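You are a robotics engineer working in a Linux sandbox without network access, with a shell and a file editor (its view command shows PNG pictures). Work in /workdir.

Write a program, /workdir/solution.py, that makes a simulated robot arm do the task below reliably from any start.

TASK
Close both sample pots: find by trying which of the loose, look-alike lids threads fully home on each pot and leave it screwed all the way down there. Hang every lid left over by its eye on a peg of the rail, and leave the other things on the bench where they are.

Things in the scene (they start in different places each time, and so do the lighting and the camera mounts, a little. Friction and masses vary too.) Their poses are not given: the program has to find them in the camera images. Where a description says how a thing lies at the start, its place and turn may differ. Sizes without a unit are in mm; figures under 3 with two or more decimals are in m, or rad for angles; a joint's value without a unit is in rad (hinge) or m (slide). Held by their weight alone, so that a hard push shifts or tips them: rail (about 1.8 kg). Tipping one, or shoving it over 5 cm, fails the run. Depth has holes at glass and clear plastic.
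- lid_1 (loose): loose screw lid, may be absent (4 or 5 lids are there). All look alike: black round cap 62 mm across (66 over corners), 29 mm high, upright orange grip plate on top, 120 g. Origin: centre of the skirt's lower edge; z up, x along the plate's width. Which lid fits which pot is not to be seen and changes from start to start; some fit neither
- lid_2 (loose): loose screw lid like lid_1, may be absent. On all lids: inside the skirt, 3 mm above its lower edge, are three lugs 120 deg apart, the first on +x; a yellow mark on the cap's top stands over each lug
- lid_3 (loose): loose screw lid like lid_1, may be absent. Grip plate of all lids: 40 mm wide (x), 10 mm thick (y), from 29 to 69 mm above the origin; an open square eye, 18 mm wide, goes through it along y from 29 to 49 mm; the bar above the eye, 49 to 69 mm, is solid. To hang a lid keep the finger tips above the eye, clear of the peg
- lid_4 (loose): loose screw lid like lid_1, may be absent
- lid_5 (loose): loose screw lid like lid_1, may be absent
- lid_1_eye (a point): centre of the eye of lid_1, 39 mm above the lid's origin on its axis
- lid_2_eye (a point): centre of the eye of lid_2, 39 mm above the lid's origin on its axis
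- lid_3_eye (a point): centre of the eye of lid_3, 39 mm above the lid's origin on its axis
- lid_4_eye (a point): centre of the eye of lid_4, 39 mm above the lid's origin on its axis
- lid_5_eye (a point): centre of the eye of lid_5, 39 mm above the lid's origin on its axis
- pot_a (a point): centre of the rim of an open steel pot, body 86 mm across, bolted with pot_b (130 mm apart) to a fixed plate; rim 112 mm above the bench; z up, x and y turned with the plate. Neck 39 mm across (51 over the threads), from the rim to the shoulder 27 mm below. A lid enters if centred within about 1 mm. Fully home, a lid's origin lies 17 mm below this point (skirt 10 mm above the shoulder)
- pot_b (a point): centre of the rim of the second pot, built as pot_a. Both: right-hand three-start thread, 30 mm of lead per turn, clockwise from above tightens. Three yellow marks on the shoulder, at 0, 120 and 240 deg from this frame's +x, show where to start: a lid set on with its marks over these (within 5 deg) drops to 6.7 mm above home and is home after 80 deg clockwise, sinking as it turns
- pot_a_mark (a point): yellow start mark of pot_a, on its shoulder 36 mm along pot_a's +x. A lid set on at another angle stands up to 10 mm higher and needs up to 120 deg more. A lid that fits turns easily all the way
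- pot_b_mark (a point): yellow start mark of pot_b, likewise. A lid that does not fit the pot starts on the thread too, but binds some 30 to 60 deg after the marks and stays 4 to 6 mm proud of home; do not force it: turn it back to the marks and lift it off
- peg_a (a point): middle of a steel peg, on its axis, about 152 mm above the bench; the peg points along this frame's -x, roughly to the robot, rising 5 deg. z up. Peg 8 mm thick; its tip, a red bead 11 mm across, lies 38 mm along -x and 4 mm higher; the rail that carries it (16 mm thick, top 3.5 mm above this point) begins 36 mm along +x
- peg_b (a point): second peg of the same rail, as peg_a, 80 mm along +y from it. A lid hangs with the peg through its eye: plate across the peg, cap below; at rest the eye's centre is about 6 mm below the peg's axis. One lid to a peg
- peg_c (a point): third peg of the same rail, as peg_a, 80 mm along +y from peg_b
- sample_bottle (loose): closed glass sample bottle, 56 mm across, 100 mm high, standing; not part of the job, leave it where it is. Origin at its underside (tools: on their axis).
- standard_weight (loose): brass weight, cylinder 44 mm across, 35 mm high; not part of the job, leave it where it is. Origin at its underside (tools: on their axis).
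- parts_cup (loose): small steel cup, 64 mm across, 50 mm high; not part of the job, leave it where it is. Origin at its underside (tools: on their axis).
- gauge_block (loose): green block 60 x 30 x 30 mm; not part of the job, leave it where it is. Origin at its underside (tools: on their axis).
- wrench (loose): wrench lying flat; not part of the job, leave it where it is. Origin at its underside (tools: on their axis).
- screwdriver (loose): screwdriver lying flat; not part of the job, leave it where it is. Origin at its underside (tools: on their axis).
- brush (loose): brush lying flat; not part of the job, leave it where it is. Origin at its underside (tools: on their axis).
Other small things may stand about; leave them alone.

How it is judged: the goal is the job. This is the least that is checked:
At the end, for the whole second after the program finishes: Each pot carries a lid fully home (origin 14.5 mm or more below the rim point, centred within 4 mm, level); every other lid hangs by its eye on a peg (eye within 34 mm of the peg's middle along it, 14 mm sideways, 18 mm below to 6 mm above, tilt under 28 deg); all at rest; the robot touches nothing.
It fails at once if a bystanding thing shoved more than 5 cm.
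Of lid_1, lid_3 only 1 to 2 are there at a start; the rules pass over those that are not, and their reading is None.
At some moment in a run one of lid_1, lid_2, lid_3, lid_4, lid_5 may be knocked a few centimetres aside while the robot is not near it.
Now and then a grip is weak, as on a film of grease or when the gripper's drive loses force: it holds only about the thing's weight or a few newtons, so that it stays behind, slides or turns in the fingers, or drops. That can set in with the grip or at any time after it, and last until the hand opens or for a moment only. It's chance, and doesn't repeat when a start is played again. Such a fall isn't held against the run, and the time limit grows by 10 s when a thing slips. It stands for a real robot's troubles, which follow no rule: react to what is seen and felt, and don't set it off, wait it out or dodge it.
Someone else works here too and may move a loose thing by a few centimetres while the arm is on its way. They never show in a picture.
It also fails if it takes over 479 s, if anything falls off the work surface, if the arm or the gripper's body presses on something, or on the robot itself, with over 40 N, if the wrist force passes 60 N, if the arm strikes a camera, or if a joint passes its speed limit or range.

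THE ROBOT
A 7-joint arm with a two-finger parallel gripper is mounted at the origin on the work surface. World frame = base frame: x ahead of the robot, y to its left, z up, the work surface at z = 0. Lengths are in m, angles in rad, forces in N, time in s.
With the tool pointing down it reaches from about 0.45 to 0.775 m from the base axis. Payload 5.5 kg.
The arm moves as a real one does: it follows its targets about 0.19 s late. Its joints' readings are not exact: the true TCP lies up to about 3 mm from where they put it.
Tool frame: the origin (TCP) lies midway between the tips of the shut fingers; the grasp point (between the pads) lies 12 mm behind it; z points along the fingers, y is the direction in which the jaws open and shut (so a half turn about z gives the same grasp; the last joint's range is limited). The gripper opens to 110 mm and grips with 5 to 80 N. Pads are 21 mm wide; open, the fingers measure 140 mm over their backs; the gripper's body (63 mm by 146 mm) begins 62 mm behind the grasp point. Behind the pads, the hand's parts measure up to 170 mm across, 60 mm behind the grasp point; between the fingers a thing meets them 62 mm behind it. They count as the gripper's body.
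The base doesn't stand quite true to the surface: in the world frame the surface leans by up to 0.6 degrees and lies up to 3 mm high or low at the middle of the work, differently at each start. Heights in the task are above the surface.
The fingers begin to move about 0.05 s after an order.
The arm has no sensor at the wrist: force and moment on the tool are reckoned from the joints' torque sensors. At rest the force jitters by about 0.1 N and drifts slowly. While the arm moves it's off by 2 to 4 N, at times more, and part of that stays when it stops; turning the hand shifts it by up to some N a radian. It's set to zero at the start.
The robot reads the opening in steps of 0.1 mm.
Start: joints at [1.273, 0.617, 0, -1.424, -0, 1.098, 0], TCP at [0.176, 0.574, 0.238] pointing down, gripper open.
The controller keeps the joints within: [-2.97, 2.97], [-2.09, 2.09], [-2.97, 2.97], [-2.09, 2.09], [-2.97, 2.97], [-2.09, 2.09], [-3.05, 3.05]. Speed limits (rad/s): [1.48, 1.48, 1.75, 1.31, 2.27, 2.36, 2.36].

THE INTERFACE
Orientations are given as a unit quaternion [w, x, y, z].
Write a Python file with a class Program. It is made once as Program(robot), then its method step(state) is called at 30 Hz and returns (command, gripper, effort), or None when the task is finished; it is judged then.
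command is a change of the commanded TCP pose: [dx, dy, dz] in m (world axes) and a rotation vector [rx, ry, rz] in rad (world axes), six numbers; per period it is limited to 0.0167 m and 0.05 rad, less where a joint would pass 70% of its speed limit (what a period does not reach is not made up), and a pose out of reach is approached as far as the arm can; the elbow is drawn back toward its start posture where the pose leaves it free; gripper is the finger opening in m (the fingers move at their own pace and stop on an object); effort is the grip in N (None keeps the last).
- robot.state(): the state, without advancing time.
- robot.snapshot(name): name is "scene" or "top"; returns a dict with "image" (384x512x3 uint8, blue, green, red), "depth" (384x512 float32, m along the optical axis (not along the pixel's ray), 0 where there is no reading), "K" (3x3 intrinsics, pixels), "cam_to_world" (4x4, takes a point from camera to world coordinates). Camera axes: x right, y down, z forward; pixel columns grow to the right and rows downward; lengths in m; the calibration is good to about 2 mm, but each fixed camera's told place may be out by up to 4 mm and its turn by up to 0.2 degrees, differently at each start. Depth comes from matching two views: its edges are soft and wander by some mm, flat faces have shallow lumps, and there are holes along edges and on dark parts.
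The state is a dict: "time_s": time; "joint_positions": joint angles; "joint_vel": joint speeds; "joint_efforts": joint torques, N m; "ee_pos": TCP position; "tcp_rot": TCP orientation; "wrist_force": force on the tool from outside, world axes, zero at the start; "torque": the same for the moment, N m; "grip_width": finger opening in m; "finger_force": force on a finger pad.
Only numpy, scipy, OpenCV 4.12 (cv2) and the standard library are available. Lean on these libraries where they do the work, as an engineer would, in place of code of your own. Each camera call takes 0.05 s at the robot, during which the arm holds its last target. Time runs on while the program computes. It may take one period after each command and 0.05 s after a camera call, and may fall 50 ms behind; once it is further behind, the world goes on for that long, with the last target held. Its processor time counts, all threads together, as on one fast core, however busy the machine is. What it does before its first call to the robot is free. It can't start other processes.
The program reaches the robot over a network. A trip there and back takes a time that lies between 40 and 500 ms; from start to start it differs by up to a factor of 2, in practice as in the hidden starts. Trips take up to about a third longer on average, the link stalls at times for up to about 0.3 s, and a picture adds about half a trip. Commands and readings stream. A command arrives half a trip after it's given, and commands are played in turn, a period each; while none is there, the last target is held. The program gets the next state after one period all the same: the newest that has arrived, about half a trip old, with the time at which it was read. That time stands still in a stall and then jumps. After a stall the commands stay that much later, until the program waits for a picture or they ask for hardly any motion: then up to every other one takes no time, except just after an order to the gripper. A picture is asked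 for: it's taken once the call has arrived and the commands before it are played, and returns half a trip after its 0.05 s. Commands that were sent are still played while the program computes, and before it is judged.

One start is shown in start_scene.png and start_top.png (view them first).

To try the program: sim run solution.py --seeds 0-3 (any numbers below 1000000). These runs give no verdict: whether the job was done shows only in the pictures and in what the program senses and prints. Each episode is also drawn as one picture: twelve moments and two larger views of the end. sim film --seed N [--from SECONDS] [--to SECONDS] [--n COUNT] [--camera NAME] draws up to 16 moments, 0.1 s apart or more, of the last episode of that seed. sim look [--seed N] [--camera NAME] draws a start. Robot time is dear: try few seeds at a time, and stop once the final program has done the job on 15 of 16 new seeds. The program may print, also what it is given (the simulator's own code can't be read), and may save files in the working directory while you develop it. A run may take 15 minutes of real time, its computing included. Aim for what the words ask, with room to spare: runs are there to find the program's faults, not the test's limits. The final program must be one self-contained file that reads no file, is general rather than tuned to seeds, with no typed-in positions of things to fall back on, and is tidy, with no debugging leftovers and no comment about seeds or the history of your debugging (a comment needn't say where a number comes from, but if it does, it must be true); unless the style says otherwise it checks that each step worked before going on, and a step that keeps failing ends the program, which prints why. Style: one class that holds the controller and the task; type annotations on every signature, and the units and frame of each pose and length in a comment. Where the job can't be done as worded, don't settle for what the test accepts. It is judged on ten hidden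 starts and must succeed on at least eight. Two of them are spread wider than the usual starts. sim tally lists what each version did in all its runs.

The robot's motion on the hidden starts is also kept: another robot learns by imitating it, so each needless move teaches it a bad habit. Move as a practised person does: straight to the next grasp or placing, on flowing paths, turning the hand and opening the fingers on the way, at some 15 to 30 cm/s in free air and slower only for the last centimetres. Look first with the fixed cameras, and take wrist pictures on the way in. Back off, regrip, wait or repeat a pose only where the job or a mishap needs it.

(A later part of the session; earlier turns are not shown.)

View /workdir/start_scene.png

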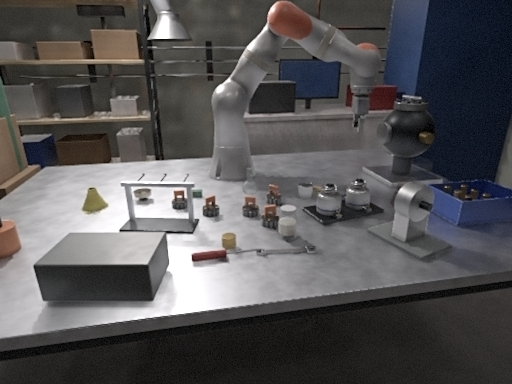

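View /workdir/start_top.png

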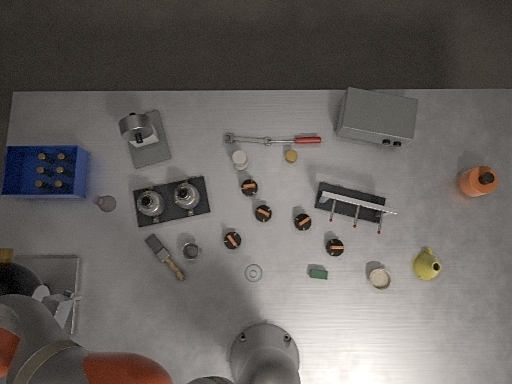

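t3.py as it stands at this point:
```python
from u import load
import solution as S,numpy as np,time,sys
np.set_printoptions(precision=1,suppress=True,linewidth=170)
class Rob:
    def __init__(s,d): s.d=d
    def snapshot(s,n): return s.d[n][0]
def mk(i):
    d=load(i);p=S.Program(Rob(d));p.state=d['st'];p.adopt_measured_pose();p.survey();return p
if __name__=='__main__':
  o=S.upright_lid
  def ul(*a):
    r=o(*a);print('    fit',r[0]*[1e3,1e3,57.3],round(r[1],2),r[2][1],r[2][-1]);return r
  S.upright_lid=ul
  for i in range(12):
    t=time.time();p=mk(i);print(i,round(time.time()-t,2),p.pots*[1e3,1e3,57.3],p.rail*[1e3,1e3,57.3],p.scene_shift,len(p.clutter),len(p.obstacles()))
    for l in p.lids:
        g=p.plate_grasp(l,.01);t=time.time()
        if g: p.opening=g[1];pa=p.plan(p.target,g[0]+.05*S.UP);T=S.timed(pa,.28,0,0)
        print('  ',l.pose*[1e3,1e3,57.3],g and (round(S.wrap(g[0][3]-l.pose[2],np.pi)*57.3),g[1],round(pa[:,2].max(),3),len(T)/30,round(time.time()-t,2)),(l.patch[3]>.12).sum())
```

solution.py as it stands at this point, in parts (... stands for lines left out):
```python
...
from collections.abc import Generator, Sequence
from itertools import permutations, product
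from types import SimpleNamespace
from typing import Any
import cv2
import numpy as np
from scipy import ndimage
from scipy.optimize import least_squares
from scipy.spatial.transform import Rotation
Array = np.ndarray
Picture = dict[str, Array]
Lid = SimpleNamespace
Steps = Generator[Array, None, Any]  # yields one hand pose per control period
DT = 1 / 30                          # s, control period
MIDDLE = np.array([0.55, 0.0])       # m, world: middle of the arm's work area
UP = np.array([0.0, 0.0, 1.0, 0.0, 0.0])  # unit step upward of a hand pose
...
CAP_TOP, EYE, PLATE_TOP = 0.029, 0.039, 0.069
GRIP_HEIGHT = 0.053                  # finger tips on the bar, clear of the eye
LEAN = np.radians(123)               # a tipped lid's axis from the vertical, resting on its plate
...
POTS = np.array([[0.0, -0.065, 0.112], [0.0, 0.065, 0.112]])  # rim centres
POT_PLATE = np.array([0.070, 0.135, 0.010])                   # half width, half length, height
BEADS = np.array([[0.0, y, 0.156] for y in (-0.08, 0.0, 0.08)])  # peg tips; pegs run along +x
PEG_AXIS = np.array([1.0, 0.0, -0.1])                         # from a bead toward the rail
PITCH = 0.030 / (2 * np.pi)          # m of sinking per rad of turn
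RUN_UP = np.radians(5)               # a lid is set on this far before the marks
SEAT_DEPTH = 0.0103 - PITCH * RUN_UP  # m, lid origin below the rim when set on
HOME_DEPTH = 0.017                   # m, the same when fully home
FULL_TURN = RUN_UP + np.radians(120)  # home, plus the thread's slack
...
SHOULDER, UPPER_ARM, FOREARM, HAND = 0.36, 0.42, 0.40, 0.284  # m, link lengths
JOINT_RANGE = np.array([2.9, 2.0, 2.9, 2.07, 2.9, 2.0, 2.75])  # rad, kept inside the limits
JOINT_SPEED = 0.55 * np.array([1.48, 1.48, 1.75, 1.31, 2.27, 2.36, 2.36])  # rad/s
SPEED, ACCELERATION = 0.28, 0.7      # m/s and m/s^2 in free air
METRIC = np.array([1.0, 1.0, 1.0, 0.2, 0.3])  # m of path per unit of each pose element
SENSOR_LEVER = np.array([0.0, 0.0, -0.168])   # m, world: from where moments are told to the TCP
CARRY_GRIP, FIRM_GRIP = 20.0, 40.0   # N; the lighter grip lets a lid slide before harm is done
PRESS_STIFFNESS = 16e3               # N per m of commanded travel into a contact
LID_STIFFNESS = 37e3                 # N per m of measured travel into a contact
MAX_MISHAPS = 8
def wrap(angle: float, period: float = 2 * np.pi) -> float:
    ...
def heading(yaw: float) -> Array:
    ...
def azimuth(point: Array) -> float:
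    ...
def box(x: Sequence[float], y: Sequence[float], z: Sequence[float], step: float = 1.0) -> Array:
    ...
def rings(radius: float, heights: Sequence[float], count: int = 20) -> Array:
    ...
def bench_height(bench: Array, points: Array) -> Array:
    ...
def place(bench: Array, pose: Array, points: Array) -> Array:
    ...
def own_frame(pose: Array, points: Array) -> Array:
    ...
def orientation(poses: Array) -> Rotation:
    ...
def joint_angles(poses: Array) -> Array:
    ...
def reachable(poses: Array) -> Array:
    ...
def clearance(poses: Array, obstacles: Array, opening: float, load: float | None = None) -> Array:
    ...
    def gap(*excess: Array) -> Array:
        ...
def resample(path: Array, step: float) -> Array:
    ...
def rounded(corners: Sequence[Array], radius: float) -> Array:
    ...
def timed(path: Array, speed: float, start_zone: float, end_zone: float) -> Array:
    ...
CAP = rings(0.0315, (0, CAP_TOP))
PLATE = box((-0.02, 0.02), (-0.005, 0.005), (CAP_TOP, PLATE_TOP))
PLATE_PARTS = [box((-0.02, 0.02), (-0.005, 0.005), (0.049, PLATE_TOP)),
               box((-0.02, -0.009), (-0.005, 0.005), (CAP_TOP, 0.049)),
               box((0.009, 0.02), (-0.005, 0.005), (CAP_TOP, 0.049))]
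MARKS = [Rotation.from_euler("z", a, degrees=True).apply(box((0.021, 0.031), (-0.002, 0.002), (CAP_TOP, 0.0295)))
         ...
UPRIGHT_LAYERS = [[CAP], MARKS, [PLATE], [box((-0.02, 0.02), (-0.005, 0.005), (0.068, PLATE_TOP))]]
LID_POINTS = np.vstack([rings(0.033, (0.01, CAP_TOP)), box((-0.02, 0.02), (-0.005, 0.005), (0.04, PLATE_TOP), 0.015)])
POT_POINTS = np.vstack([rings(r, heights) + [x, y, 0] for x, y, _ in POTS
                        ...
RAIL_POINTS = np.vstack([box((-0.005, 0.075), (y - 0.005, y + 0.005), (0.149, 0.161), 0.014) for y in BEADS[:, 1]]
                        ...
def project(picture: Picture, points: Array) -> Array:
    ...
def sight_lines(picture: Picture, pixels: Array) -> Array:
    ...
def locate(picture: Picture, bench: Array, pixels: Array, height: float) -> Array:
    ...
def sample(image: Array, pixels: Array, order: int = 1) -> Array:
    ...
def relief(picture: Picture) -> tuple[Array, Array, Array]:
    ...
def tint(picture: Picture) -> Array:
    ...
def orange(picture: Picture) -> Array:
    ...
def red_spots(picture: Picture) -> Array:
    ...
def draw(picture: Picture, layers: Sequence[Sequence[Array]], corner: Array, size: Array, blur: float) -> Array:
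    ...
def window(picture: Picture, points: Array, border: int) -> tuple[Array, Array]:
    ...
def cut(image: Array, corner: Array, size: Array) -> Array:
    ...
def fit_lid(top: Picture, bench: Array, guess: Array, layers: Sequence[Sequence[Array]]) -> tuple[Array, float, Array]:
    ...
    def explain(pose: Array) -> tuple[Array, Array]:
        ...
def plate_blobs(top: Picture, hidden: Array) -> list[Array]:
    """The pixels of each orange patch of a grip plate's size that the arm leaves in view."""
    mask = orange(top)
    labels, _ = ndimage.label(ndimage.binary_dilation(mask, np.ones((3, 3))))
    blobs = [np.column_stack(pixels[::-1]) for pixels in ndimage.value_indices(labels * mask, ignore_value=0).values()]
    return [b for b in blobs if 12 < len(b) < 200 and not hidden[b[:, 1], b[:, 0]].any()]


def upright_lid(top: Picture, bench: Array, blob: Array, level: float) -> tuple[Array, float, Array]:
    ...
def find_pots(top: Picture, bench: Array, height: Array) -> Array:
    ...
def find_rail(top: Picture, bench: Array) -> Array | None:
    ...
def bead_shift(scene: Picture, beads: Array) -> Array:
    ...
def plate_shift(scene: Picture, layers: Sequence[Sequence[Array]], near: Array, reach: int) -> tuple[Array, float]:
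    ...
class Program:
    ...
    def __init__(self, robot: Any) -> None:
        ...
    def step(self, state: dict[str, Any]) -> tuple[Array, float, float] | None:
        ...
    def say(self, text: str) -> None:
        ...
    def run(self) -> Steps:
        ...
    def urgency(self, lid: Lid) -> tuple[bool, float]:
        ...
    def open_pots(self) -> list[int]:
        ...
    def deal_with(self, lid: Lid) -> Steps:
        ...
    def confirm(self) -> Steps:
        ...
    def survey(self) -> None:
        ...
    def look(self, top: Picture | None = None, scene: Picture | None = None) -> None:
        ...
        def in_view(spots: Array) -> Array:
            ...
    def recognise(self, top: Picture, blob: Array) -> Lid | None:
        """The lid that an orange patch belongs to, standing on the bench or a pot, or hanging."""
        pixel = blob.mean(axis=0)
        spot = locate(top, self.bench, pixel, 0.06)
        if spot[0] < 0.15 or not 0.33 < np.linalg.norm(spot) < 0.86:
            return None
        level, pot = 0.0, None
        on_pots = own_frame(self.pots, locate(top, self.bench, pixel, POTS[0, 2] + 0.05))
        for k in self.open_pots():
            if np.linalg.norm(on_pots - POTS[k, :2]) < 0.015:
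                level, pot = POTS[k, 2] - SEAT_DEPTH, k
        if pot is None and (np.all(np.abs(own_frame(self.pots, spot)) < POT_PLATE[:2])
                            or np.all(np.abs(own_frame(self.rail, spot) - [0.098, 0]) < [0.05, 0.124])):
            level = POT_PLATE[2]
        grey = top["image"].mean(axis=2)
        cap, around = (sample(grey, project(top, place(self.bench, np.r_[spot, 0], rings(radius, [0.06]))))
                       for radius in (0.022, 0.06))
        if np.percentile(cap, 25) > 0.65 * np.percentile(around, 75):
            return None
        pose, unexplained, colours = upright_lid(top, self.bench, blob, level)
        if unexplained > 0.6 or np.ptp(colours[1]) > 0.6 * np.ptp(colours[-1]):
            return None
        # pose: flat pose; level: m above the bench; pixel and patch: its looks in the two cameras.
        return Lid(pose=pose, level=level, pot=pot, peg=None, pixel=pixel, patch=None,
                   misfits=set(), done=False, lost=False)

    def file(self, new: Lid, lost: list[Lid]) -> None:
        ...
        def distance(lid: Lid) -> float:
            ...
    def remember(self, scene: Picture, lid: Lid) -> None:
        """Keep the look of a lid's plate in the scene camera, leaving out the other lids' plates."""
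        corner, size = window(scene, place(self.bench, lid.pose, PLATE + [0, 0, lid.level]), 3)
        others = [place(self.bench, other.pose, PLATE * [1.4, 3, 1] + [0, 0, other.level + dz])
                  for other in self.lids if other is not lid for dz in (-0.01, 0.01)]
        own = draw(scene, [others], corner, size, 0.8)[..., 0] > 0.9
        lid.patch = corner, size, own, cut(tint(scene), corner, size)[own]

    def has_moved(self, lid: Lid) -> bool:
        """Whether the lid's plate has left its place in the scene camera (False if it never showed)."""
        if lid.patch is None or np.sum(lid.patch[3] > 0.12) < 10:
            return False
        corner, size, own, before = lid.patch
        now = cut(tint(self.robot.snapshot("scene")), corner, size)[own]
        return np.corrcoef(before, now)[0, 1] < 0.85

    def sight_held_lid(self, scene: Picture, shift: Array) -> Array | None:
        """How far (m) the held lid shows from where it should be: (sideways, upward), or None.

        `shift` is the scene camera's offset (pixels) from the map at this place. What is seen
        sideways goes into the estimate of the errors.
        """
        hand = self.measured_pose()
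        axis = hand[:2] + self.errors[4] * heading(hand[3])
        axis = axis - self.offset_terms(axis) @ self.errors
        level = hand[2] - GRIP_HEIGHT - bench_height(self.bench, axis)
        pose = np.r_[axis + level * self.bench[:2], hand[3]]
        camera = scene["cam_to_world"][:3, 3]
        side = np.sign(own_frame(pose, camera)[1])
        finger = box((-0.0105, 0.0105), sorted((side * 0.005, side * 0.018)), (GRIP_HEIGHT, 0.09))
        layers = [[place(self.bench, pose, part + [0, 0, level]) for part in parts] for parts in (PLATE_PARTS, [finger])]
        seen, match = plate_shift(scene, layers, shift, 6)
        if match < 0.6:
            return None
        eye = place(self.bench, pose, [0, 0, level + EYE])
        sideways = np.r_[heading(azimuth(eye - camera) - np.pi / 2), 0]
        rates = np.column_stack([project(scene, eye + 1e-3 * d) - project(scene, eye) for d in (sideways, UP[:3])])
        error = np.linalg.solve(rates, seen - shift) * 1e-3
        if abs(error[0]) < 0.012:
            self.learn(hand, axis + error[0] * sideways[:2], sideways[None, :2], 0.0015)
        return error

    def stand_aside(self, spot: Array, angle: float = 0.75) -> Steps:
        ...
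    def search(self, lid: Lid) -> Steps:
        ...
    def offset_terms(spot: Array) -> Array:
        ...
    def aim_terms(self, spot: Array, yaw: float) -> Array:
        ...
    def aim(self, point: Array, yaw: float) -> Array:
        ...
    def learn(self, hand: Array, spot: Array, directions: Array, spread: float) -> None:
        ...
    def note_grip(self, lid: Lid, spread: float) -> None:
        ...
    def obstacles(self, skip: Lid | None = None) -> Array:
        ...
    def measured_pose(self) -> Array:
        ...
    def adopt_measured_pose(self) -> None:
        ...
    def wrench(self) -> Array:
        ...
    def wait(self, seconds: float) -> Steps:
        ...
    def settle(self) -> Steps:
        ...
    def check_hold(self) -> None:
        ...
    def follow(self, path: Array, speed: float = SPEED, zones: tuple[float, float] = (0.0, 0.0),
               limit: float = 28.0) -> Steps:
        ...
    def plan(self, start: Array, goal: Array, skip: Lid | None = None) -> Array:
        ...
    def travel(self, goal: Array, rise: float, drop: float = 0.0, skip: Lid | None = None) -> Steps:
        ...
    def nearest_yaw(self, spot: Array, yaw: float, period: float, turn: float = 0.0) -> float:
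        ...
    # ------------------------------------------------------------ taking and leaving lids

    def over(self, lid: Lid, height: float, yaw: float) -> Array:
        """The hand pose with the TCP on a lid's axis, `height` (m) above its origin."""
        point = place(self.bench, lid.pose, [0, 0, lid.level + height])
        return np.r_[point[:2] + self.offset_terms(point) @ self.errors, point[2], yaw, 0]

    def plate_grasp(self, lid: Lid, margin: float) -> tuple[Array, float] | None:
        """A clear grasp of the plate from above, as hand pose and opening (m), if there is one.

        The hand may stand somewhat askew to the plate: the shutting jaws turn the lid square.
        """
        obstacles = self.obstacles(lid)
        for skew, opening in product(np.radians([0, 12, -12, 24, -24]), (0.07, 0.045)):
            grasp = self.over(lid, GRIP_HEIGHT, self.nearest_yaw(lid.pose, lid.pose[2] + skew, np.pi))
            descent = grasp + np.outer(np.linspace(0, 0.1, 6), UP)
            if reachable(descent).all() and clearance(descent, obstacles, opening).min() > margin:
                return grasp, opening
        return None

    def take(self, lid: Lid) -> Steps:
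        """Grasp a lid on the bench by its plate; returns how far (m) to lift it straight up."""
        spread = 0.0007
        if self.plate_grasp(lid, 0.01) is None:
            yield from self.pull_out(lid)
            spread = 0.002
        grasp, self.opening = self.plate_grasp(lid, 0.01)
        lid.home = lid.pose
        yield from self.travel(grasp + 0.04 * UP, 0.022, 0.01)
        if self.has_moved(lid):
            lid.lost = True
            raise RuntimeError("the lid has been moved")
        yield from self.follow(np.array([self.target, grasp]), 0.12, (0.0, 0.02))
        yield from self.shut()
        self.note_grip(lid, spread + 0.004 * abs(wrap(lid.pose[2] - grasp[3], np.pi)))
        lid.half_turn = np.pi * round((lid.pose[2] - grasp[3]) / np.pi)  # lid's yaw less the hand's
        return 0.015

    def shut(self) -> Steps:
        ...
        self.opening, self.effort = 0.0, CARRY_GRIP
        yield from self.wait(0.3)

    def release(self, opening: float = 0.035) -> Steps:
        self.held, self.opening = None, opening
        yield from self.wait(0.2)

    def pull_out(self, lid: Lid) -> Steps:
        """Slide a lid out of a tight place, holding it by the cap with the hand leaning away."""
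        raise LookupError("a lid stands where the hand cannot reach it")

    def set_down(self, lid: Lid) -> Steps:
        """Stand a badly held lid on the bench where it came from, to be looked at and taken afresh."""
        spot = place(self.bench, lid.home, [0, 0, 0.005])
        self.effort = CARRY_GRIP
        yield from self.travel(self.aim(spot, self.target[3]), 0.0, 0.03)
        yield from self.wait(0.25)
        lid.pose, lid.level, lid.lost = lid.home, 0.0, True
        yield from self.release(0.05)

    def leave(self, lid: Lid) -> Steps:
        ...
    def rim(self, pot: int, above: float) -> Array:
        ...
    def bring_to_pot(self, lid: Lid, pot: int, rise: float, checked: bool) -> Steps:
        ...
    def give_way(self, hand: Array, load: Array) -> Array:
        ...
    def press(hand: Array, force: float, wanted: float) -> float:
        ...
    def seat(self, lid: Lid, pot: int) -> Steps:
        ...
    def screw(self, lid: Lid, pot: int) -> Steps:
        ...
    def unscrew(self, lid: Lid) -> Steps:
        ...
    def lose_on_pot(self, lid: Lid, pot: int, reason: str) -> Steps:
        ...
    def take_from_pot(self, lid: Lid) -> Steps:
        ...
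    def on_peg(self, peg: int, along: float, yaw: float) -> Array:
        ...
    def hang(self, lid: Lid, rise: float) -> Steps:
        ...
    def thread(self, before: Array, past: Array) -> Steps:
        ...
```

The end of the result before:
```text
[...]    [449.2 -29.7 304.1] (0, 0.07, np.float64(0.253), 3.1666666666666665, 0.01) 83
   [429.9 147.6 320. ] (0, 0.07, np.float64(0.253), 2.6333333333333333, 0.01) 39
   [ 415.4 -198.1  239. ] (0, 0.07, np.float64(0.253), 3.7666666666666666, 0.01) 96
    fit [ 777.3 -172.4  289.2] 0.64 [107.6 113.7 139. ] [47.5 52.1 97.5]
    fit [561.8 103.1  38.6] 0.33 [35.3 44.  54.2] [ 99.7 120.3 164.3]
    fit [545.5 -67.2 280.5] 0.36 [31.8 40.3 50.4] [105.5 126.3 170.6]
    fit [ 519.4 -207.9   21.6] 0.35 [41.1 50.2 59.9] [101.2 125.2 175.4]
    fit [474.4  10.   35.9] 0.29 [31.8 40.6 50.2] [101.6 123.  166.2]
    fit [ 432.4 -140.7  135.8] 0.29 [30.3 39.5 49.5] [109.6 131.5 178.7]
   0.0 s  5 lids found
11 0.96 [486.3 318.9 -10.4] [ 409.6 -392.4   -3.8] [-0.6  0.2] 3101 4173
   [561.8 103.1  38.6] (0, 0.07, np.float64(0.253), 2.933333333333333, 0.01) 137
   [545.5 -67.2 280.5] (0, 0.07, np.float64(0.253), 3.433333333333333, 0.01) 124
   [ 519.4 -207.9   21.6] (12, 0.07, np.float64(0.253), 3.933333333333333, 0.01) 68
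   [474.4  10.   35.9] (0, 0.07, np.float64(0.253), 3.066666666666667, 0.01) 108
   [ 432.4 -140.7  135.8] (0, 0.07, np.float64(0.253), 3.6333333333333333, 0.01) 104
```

```bash
cd /workdir; python3 - <<'E'
s=open('solution.py').read()
a=s.index("        grey = top[\"image\"].mean(axis=2)\n        cap, around");b=s.index("        # pose: flat pose;")
s=s[:a]+"""        pose, _, colours = upright_lid(top, self.bench, blob, level)
        if colours[1].sum() > 0.7 * colours[-1].sum():  # no black cap round the orange
            return None
"""+s[b:]
s=s.replace("""    return [b for b in blobs if 12 < len(b) < 200 and not hidden[b[:, 1], b[:, 0]].any()]
""","""    plates = []
    for blob in blobs:
        blue, green, red = top["image"][blob[:, 1], blob[:, 0]].mean(axis=0)
        if 12 < len(blob) < 200 and green - blue < red - green < 4 * (green - blue):  # neither brass nor red
            plates += [] if hidden[blob[:, 1], blob[:, 0]].any() else [blob]
    return plates
""")
open('solution.py','w').write(s)
E
cat > t4.py <<'E'
from t3 import *
from itertools import product
def opts(p,l,margin=.01):
    ob=p.obstacles(l);out={}
    for name,h,op,yaws in (('plate',.05,.04,l.pose[2]+np.radians([0,15,-15,30,-30,40,-40])),('cap',.014,.082,np.radians(np.arange(-90,90,15)))):
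        for tilt,yaw in product(np.radians([0,10,-10,20,-20,30,-30,40,-40]),yaws):
            g=p.over(l,h,p.nearest_yaw(l.pose,yaw,np.pi));g[4]=tilt;g[:2]-=.008*np.sin(tilt)*S.heading(g[3])
            ax=np.r_[np.sin(tilt)*S.heading(g[3]),np.cos(tilt),0,0];ok=False
            for back in (.035,.06,.09):
                P=np.vstack([g+np.outer(np.linspace(0,back,4),ax),g+back*ax+np.outer(np.linspace(0,.12,5),S.UP)])
                if S.reachable(P[:1]).all() and S.clearance(P[:1],ob,op).min()>margin and S.reachable(P).all() and S.clearance(P,ob,op).min()>margin: ok=True;break
            if ok: out[name]=(round(tilt*57.3),round(S.wrap(yaw-l.pose[2],np.pi)*57.3),back);break
    return out
for i in range(12):
    p=mk(i)
    for l in p.lids:
        if not p.plate_grasp(l,.01): print(i,S.own_frame(p.rail,l.pose)*1e3,round(S.wrap(l.pose[2]-p.rail[2],np.pi)*57.3),round(np.hypot(*l.pose[:2]),3),opts(p,l))
E
python3 t4.py
```

```text
   0.0 s  4 lids found
   0.0 s  4 lids found
1 [-16.9  70.8] 87 0.539 {'plate': (30, 40, 0.06), 'cap': (20, 67, 0.06)}
   0.0 s  4 lids found
   0.0 s  5 lids found
3 [-20.3  -2.7] 57 0.621 {'plate': (-40, -30, 0.035), 'cap': (-20, -57, 0.035)}
   0.0 s  4 lids found
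4 [-17.9  39.1] -42 0.506 {'plate': (-20, 40, 0.035), 'cap': (-20, 52, 0.06)}
   0.0 s  4 lids found
   0.0 s  4 lids found
6 [-38.4 113.4] 22 0.628 {'plate': (10, -40, 0.035), 'cap': (10, 89, 0.035)}
   0.0 s  4 lids found
7 [-23.5 116. ] 23 0.532 {'plate': (-20, -15, 0.035), 'cap': (10, 61, 0.035)}
   0.0 s  4 lids found
   0.0 s  4 lids found
9 [-10.4 139.7] 23 0.592 {'plate': (20, -40, 0.035), 'cap': (10, 81, 0.035)}
   0.0 s  5 lids found
   0.0 s  5 lids found
```

```bash
cd /workdir; python3 - <<'E'
s=open('solution.py').read()
a=s.index("    def pull_out(");b=s.index("    def set_down(")
s=s[:a]+'''    def cap_grasp(self, lid: Lid, centre: float, yaws: Array, tilts: Array) -> tuple[Array, Array]:
        """A clear grasp of the cap, `centre` (m) above the lid's level, and the hand pose before it.

        The tilts are tried in their order; of the yaws, the one with the most room is taken.
        """
        obstacles = self.obstacles(lid)
        for tilt in tilts:
            options = []
            for yaw, way_in in product(yaws, (0.06, 0.09)):
                grasp = self.over(lid, centre, self.nearest_yaw(lid.pose, yaw, np.pi))
                grasp[4] = tilt * np.cos(grasp[3] - yaw)
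                back = np.r_[np.sin(tilt) * heading(yaw), np.cos(tilt), 0, 0]
                grasp -= 0.008 * back
                before = grasp + way_in * back
                probes = np.vstack([np.linspace(grasp, before, 4), before + np.outer([0.04, 0.08, 0.12], UP)])
                if reachable(probes).all():
                    options.append((clearance(probes, obstacles, CAP_OPENING).min(), grasp, before))
            room, grasp, before = max(options, key=lambda option: option[0], default=(0.0, None, None))
            if room > 0.009:
                return grasp, before
        raise LookupError("a lid lies where the hand cannot reach it")

    def take_by_cap(self, lid: Lid, grasp: Array, before: Array) -> Steps:
        """Move in along the fingers and shut them on the cap."""
        self.opening = CAP_OPENING
        yield from self.travel(before, 0.022)
        self.check_unmoved(lid)
        yield from self.follow(np.array([self.target, grasp]), 0.12, (0.0, 0.03))
        yield from self.shut()
        self.held, lid.pixel, lid.patch = lid, None, None

    def pull_out(self, lid: Lid) -> Steps:
        """Move a lid out of a tight place, holding it by the cap with the hand leaning away."""
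        grasp, before = self.cap_grasp(lid, 0.021, np.radians(np.arange(0, 360, 15)), np.radians([0, 10, 18, 26, 34]))
        obstacles = self.obstacles(lid)
        for distance, direction in product((0.04, 0.06, 0.08, 0.11, 0.15), np.radians(np.arange(0, 360, 20))):
            move = distance * heading(direction)
            slide = np.linspace(grasp, grasp + [*move, 0, 0, 0], 8) + 0.006 * UP
            room = clearance(slide, obstacles, CAP_OPENING, 0.014)
            moved = Lid(**{**vars(lid), "pose": lid.pose + [*move, 0], "level": 0.0})
            if (room[-1] > 0.015 and room.min() > min(0.01, room[0] - 0.001) and reachable(slide).all()
                    and self.plate_grasp(moved, obstacles, 0.02, (0,))):
                break
        else:
            raise LookupError("there is no room to pull a lid out to")
        self.say("pulling a lid out of a tight place")
        yield from self.take_by_cap(lid, grasp, before)
        yield from self.follow(rounded([grasp, slide[0], slide[-1], slide[-1] - (0.005 + lid.level) * UP], 0.01), 0.12)
        yield from self.wait(0.25)
        self.check_hold()
        lid.pose, lid.level = moved.pose, 0.0
        yield from self.release(CAP_OPENING)

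'''+s[b:]
a=s.index("    def plate_grasp(");b=s.index("        yield from self.follow(np.array([self.target, grasp]), 0.12, (0.0, 0.02))")
s=s[:a]+'''    def plate_grasp(self, lid: Lid, obstacles: Array, margin: float,
                    skews: Sequence[float] = (0, 0.2, -0.2, 0.4, -0.4)) -> tuple[Array, float] | None:
        """A grasp of the plate from above with `margin` (m) of room: hand pose and opening (m).

        The hand may stand askew (rad) to the plate, since the shutting jaws turn the lid square.
        """
        for skew, opening in product(skews, (0.07, 0.045)):
            grasp = self.over(lid, GRIP_HEIGHT, self.nearest_yaw(lid.pose, lid.pose[2] + skew, np.pi))
            descent = grasp + np.outer(np.linspace(0, 0.1, 6), UP)
            if reachable(descent).all() and clearance(descent, obstacles, opening).min() > margin:
                return grasp, opening
        return None

    def take(self, lid: Lid) -> Steps:
        """Grasp a lid on the bench by its plate; returns how far (m) to lift it straight up."""
        obstacles, spread, rise = self.obstacles(lid), 0.0007, 0.022
        if self.plate_grasp(lid, obstacles, 0.01) is None:
            yield from self.pull_out(lid)
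            spread, rise = 0.002, 0.04
        grasp, opening = self.plate_grasp(lid, obstacles, 0.01)
        lid.home, self.opening = lid.pose, opening if rise < 0.03 else self.opening
        yield from self.travel(grasp + 0.04 * UP, rise)
        self.opening = opening
        self.check_unmoved(lid)
'''+s[b:]
a=s.index("    def has_moved(");b=s.index("    def sight_held_lid(")
s=s[:a]+'''    def check_unmoved(self, lid: Lid) -> None:
        """Just before a grasp: make sure the lid is still there, if the scene camera can see it."""
        if lid.patch is None or np.sum(lid.patch[3] > 0.12) < 10:
            return
        corner, size, own, before = lid.patch
        now = cut(tint(self.robot.snapshot("scene")), corner, size)[own]
        if not np.corrcoef(before, now)[0, 1] > 0.85:
            lid.lost = True
            raise RuntimeError("the lid has been moved")

'''+s[b:]
s=s.replace("LEAN = ","CAP_OPENING = 0.084                  # finger opening to go round the cap\nLEAN = ")
open('solution.py','w').write(s)
E
mkdir -p runs; cat > dev.py <<'E'
import sys,pickle,os,time,traceback;sys.path.insert(0,'/workdir')
import numpy as np, solution as S
class Rob:
    def __init__(s,r,p): s.r=r;s.p=p
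    def snapshot(s,n):
        x=s.r.snapshot(n);s.p.pics.append((n,s.p.state['time_s'],s.p.target.copy(),x));return x
    def state(s): return s.r.state()
class Program(S.Program):
    def __init__(s,r):
        s.log=[];s.pics=[];super().__init__(Rob(r,s));np.set_printoptions(precision=1,suppress=True,linewidth=170)
    def tag(s):
        g=s.steps;n=[]
        while hasattr(g,'gi_code'): n.append(g.gi_code.co_name);g=g.gi_yieldfrom
        return n[2] if len(n)>2 else n[-1]
    def step(s,st):
        try: r=super().step(st)
        except Exception: print(traceback.format_exc());r=None
        s.log.append((s.tag(),s.target.copy(),st))
        if r is None or st['time_s']>470:
            k=len(os.listdir('runs'));pickle.dump((s.log,s.pics),open(f'runs/{k}.pkl','wb'));print('log',k);return None
        return r
    def sight_held_lid(s,*a):
        e=super().sight_held_lid(*a);s.say(f'   sight {None if e is None else e*1e3}');return e
    def seat(s,lid,pot):
        t=s.state['time_s'];a=s.target.copy();yield from super().seat(lid,pot)
        s.say(f"   seated in {s.state['time_s']-t:.1f} moved {(lid.seat-a)[:3]*1e3} errors {s.errors*1e3} seat_error {s.seat_error*1e3:.1f}")
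    def screw(s,lid,pot):
        n=len(s.log);r=yield from super().screw(lid,pot);h=s.measured_pose();w=s.wrench()-lid.zero
        s.say(f"   turned {(lid.seat[3]-h[3])*57.3:.0f} sunk {(lid.seat[2]-h[2]-w[2]/37e3)*1e3:.1f} dxy {(h-lid.seat)[:2]*1e3} F {w[:3]} width {s.state['grip_width']*1e3:.1f}");return r
    def check_unmoved(s,lid):
        n=len(s.pics)
        try: super().check_unmoved(lid)
        finally:
            if len(s.pics)>n:
                c,z,o,b=lid.patch;s.say(f"   unmoved corr {np.corrcoef(b,S.cut(S.tint(s.pics[-1][3]),c,z)[o])[0,1]:.2f} n {(b>.12).sum()}")
E
time sim run dev.py --seeds 0-0
```

```text
seed 0: ran (145.95 s, 2.17 s of it while the program computed)
  peaks (forces smoothed over 0.04 s; joint_speed as a share of its limit): {'wrist_N': 26.08, 'joint_speed': 0.54}; upsets: ['lid_2 knocked at 60.5 s']
  printed:
       0.0 s  4 lids found
       4.3 s     unmoved corr 0.99 n 84
       8.0 s     sight [ 16.8 -13.1]
       8.0 s  mishap: the lid sits badly in the hand
      13.2 s  a lid has moved by 11 mm
      16.3 s     unmoved corr 1.00 n 33
      20.7 s     sight [19.8 -5.4]
      20.7 s  mishap: the lid sits badly in the hand
      26.6 s  a lid has moved by 6 mm
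      30.6 s     unmoved corr 0.84 n 70
      30.6 s  mishap: the lid has been moved
      37.9 s     unmoved corr 0.99 n 81
      42.3 s     sight [18.6 -6.6]
      42.3 s  mishap: the lid sits badly in the hand
      48.0 s  a lid has moved by 7 mm
      51.8 s     unmoved corr 1.00 n 88
      56.1 s     sight [20.  -6.9]
      56.1 s  mishap: the lid sits badly in the hand
      61.8 s  a lid has moved by 62 mm
      61.8 s  pulling a lid out of a tight place
      65.6 s     unmoved corr 1.00 n 76
      75.3 s     sight [  5.4 -12.4]
      75.3 s  mishap: the lid sits badly in the hand
      81.0 s  a lid has moved by 12 mm
      85.0 s     unmoved corr 0.99 n 98
      89.2 s     sight [20.1 -7.6]
      89.2 s  mishap: the lid sits badly in the hand
      94.9 s  a lid has moved by 9 mm
      98.8 s     unmoved corr 1.00 n 98
     103.0 s     sight [18.  -8.1]
     103.0 s  mishap: the lid sits badly in the hand
     108.7 s  a lid has moved by 10 mm
     112.5 s     unmoved corr 0.99 n 87
     116.7 s     sight None
     123.1 s     seated in 5.2 moved [ -2.1   2.  -11.6] errors [-2.6 -2.4  0.4  0.8 -1.6] seat_error -0.2
     124.6 s     turned 32 sunk 1.6 dxy [ 0.3 -0.7] F [-4.7 -4.5 26.5] width 9.7
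     124.6 s  the lid does not fit pot 0
     131.6 s     seated in 4.4 moved [ -1.2   0.6 -10.2] errors [-3.  -2.3  0.5  1.6 -1.7] seat_error -0.3
     136.3 s     turned 124 sunk 7.5 dxy [-3.2 -1.8] F [ 4.3 -4.2 -1.8] width 10.0
     136.3 s  pot 1 is closed
     139.2 s     unmoved corr 1.00 n 74
     143.8 s     sight [ 6.3 -9. ]
     143.8 s  mishap: the lid sits badly in the hand
     143.8 s  giving up: steps keep failing, the last: the lid sits badly in the hand
    log 0
seed 0 drawn, picture: /workdir/pics/film_17_0.png
1 run

real	4m42.483s
user	0m0.059s
sys	0m0.001s
```

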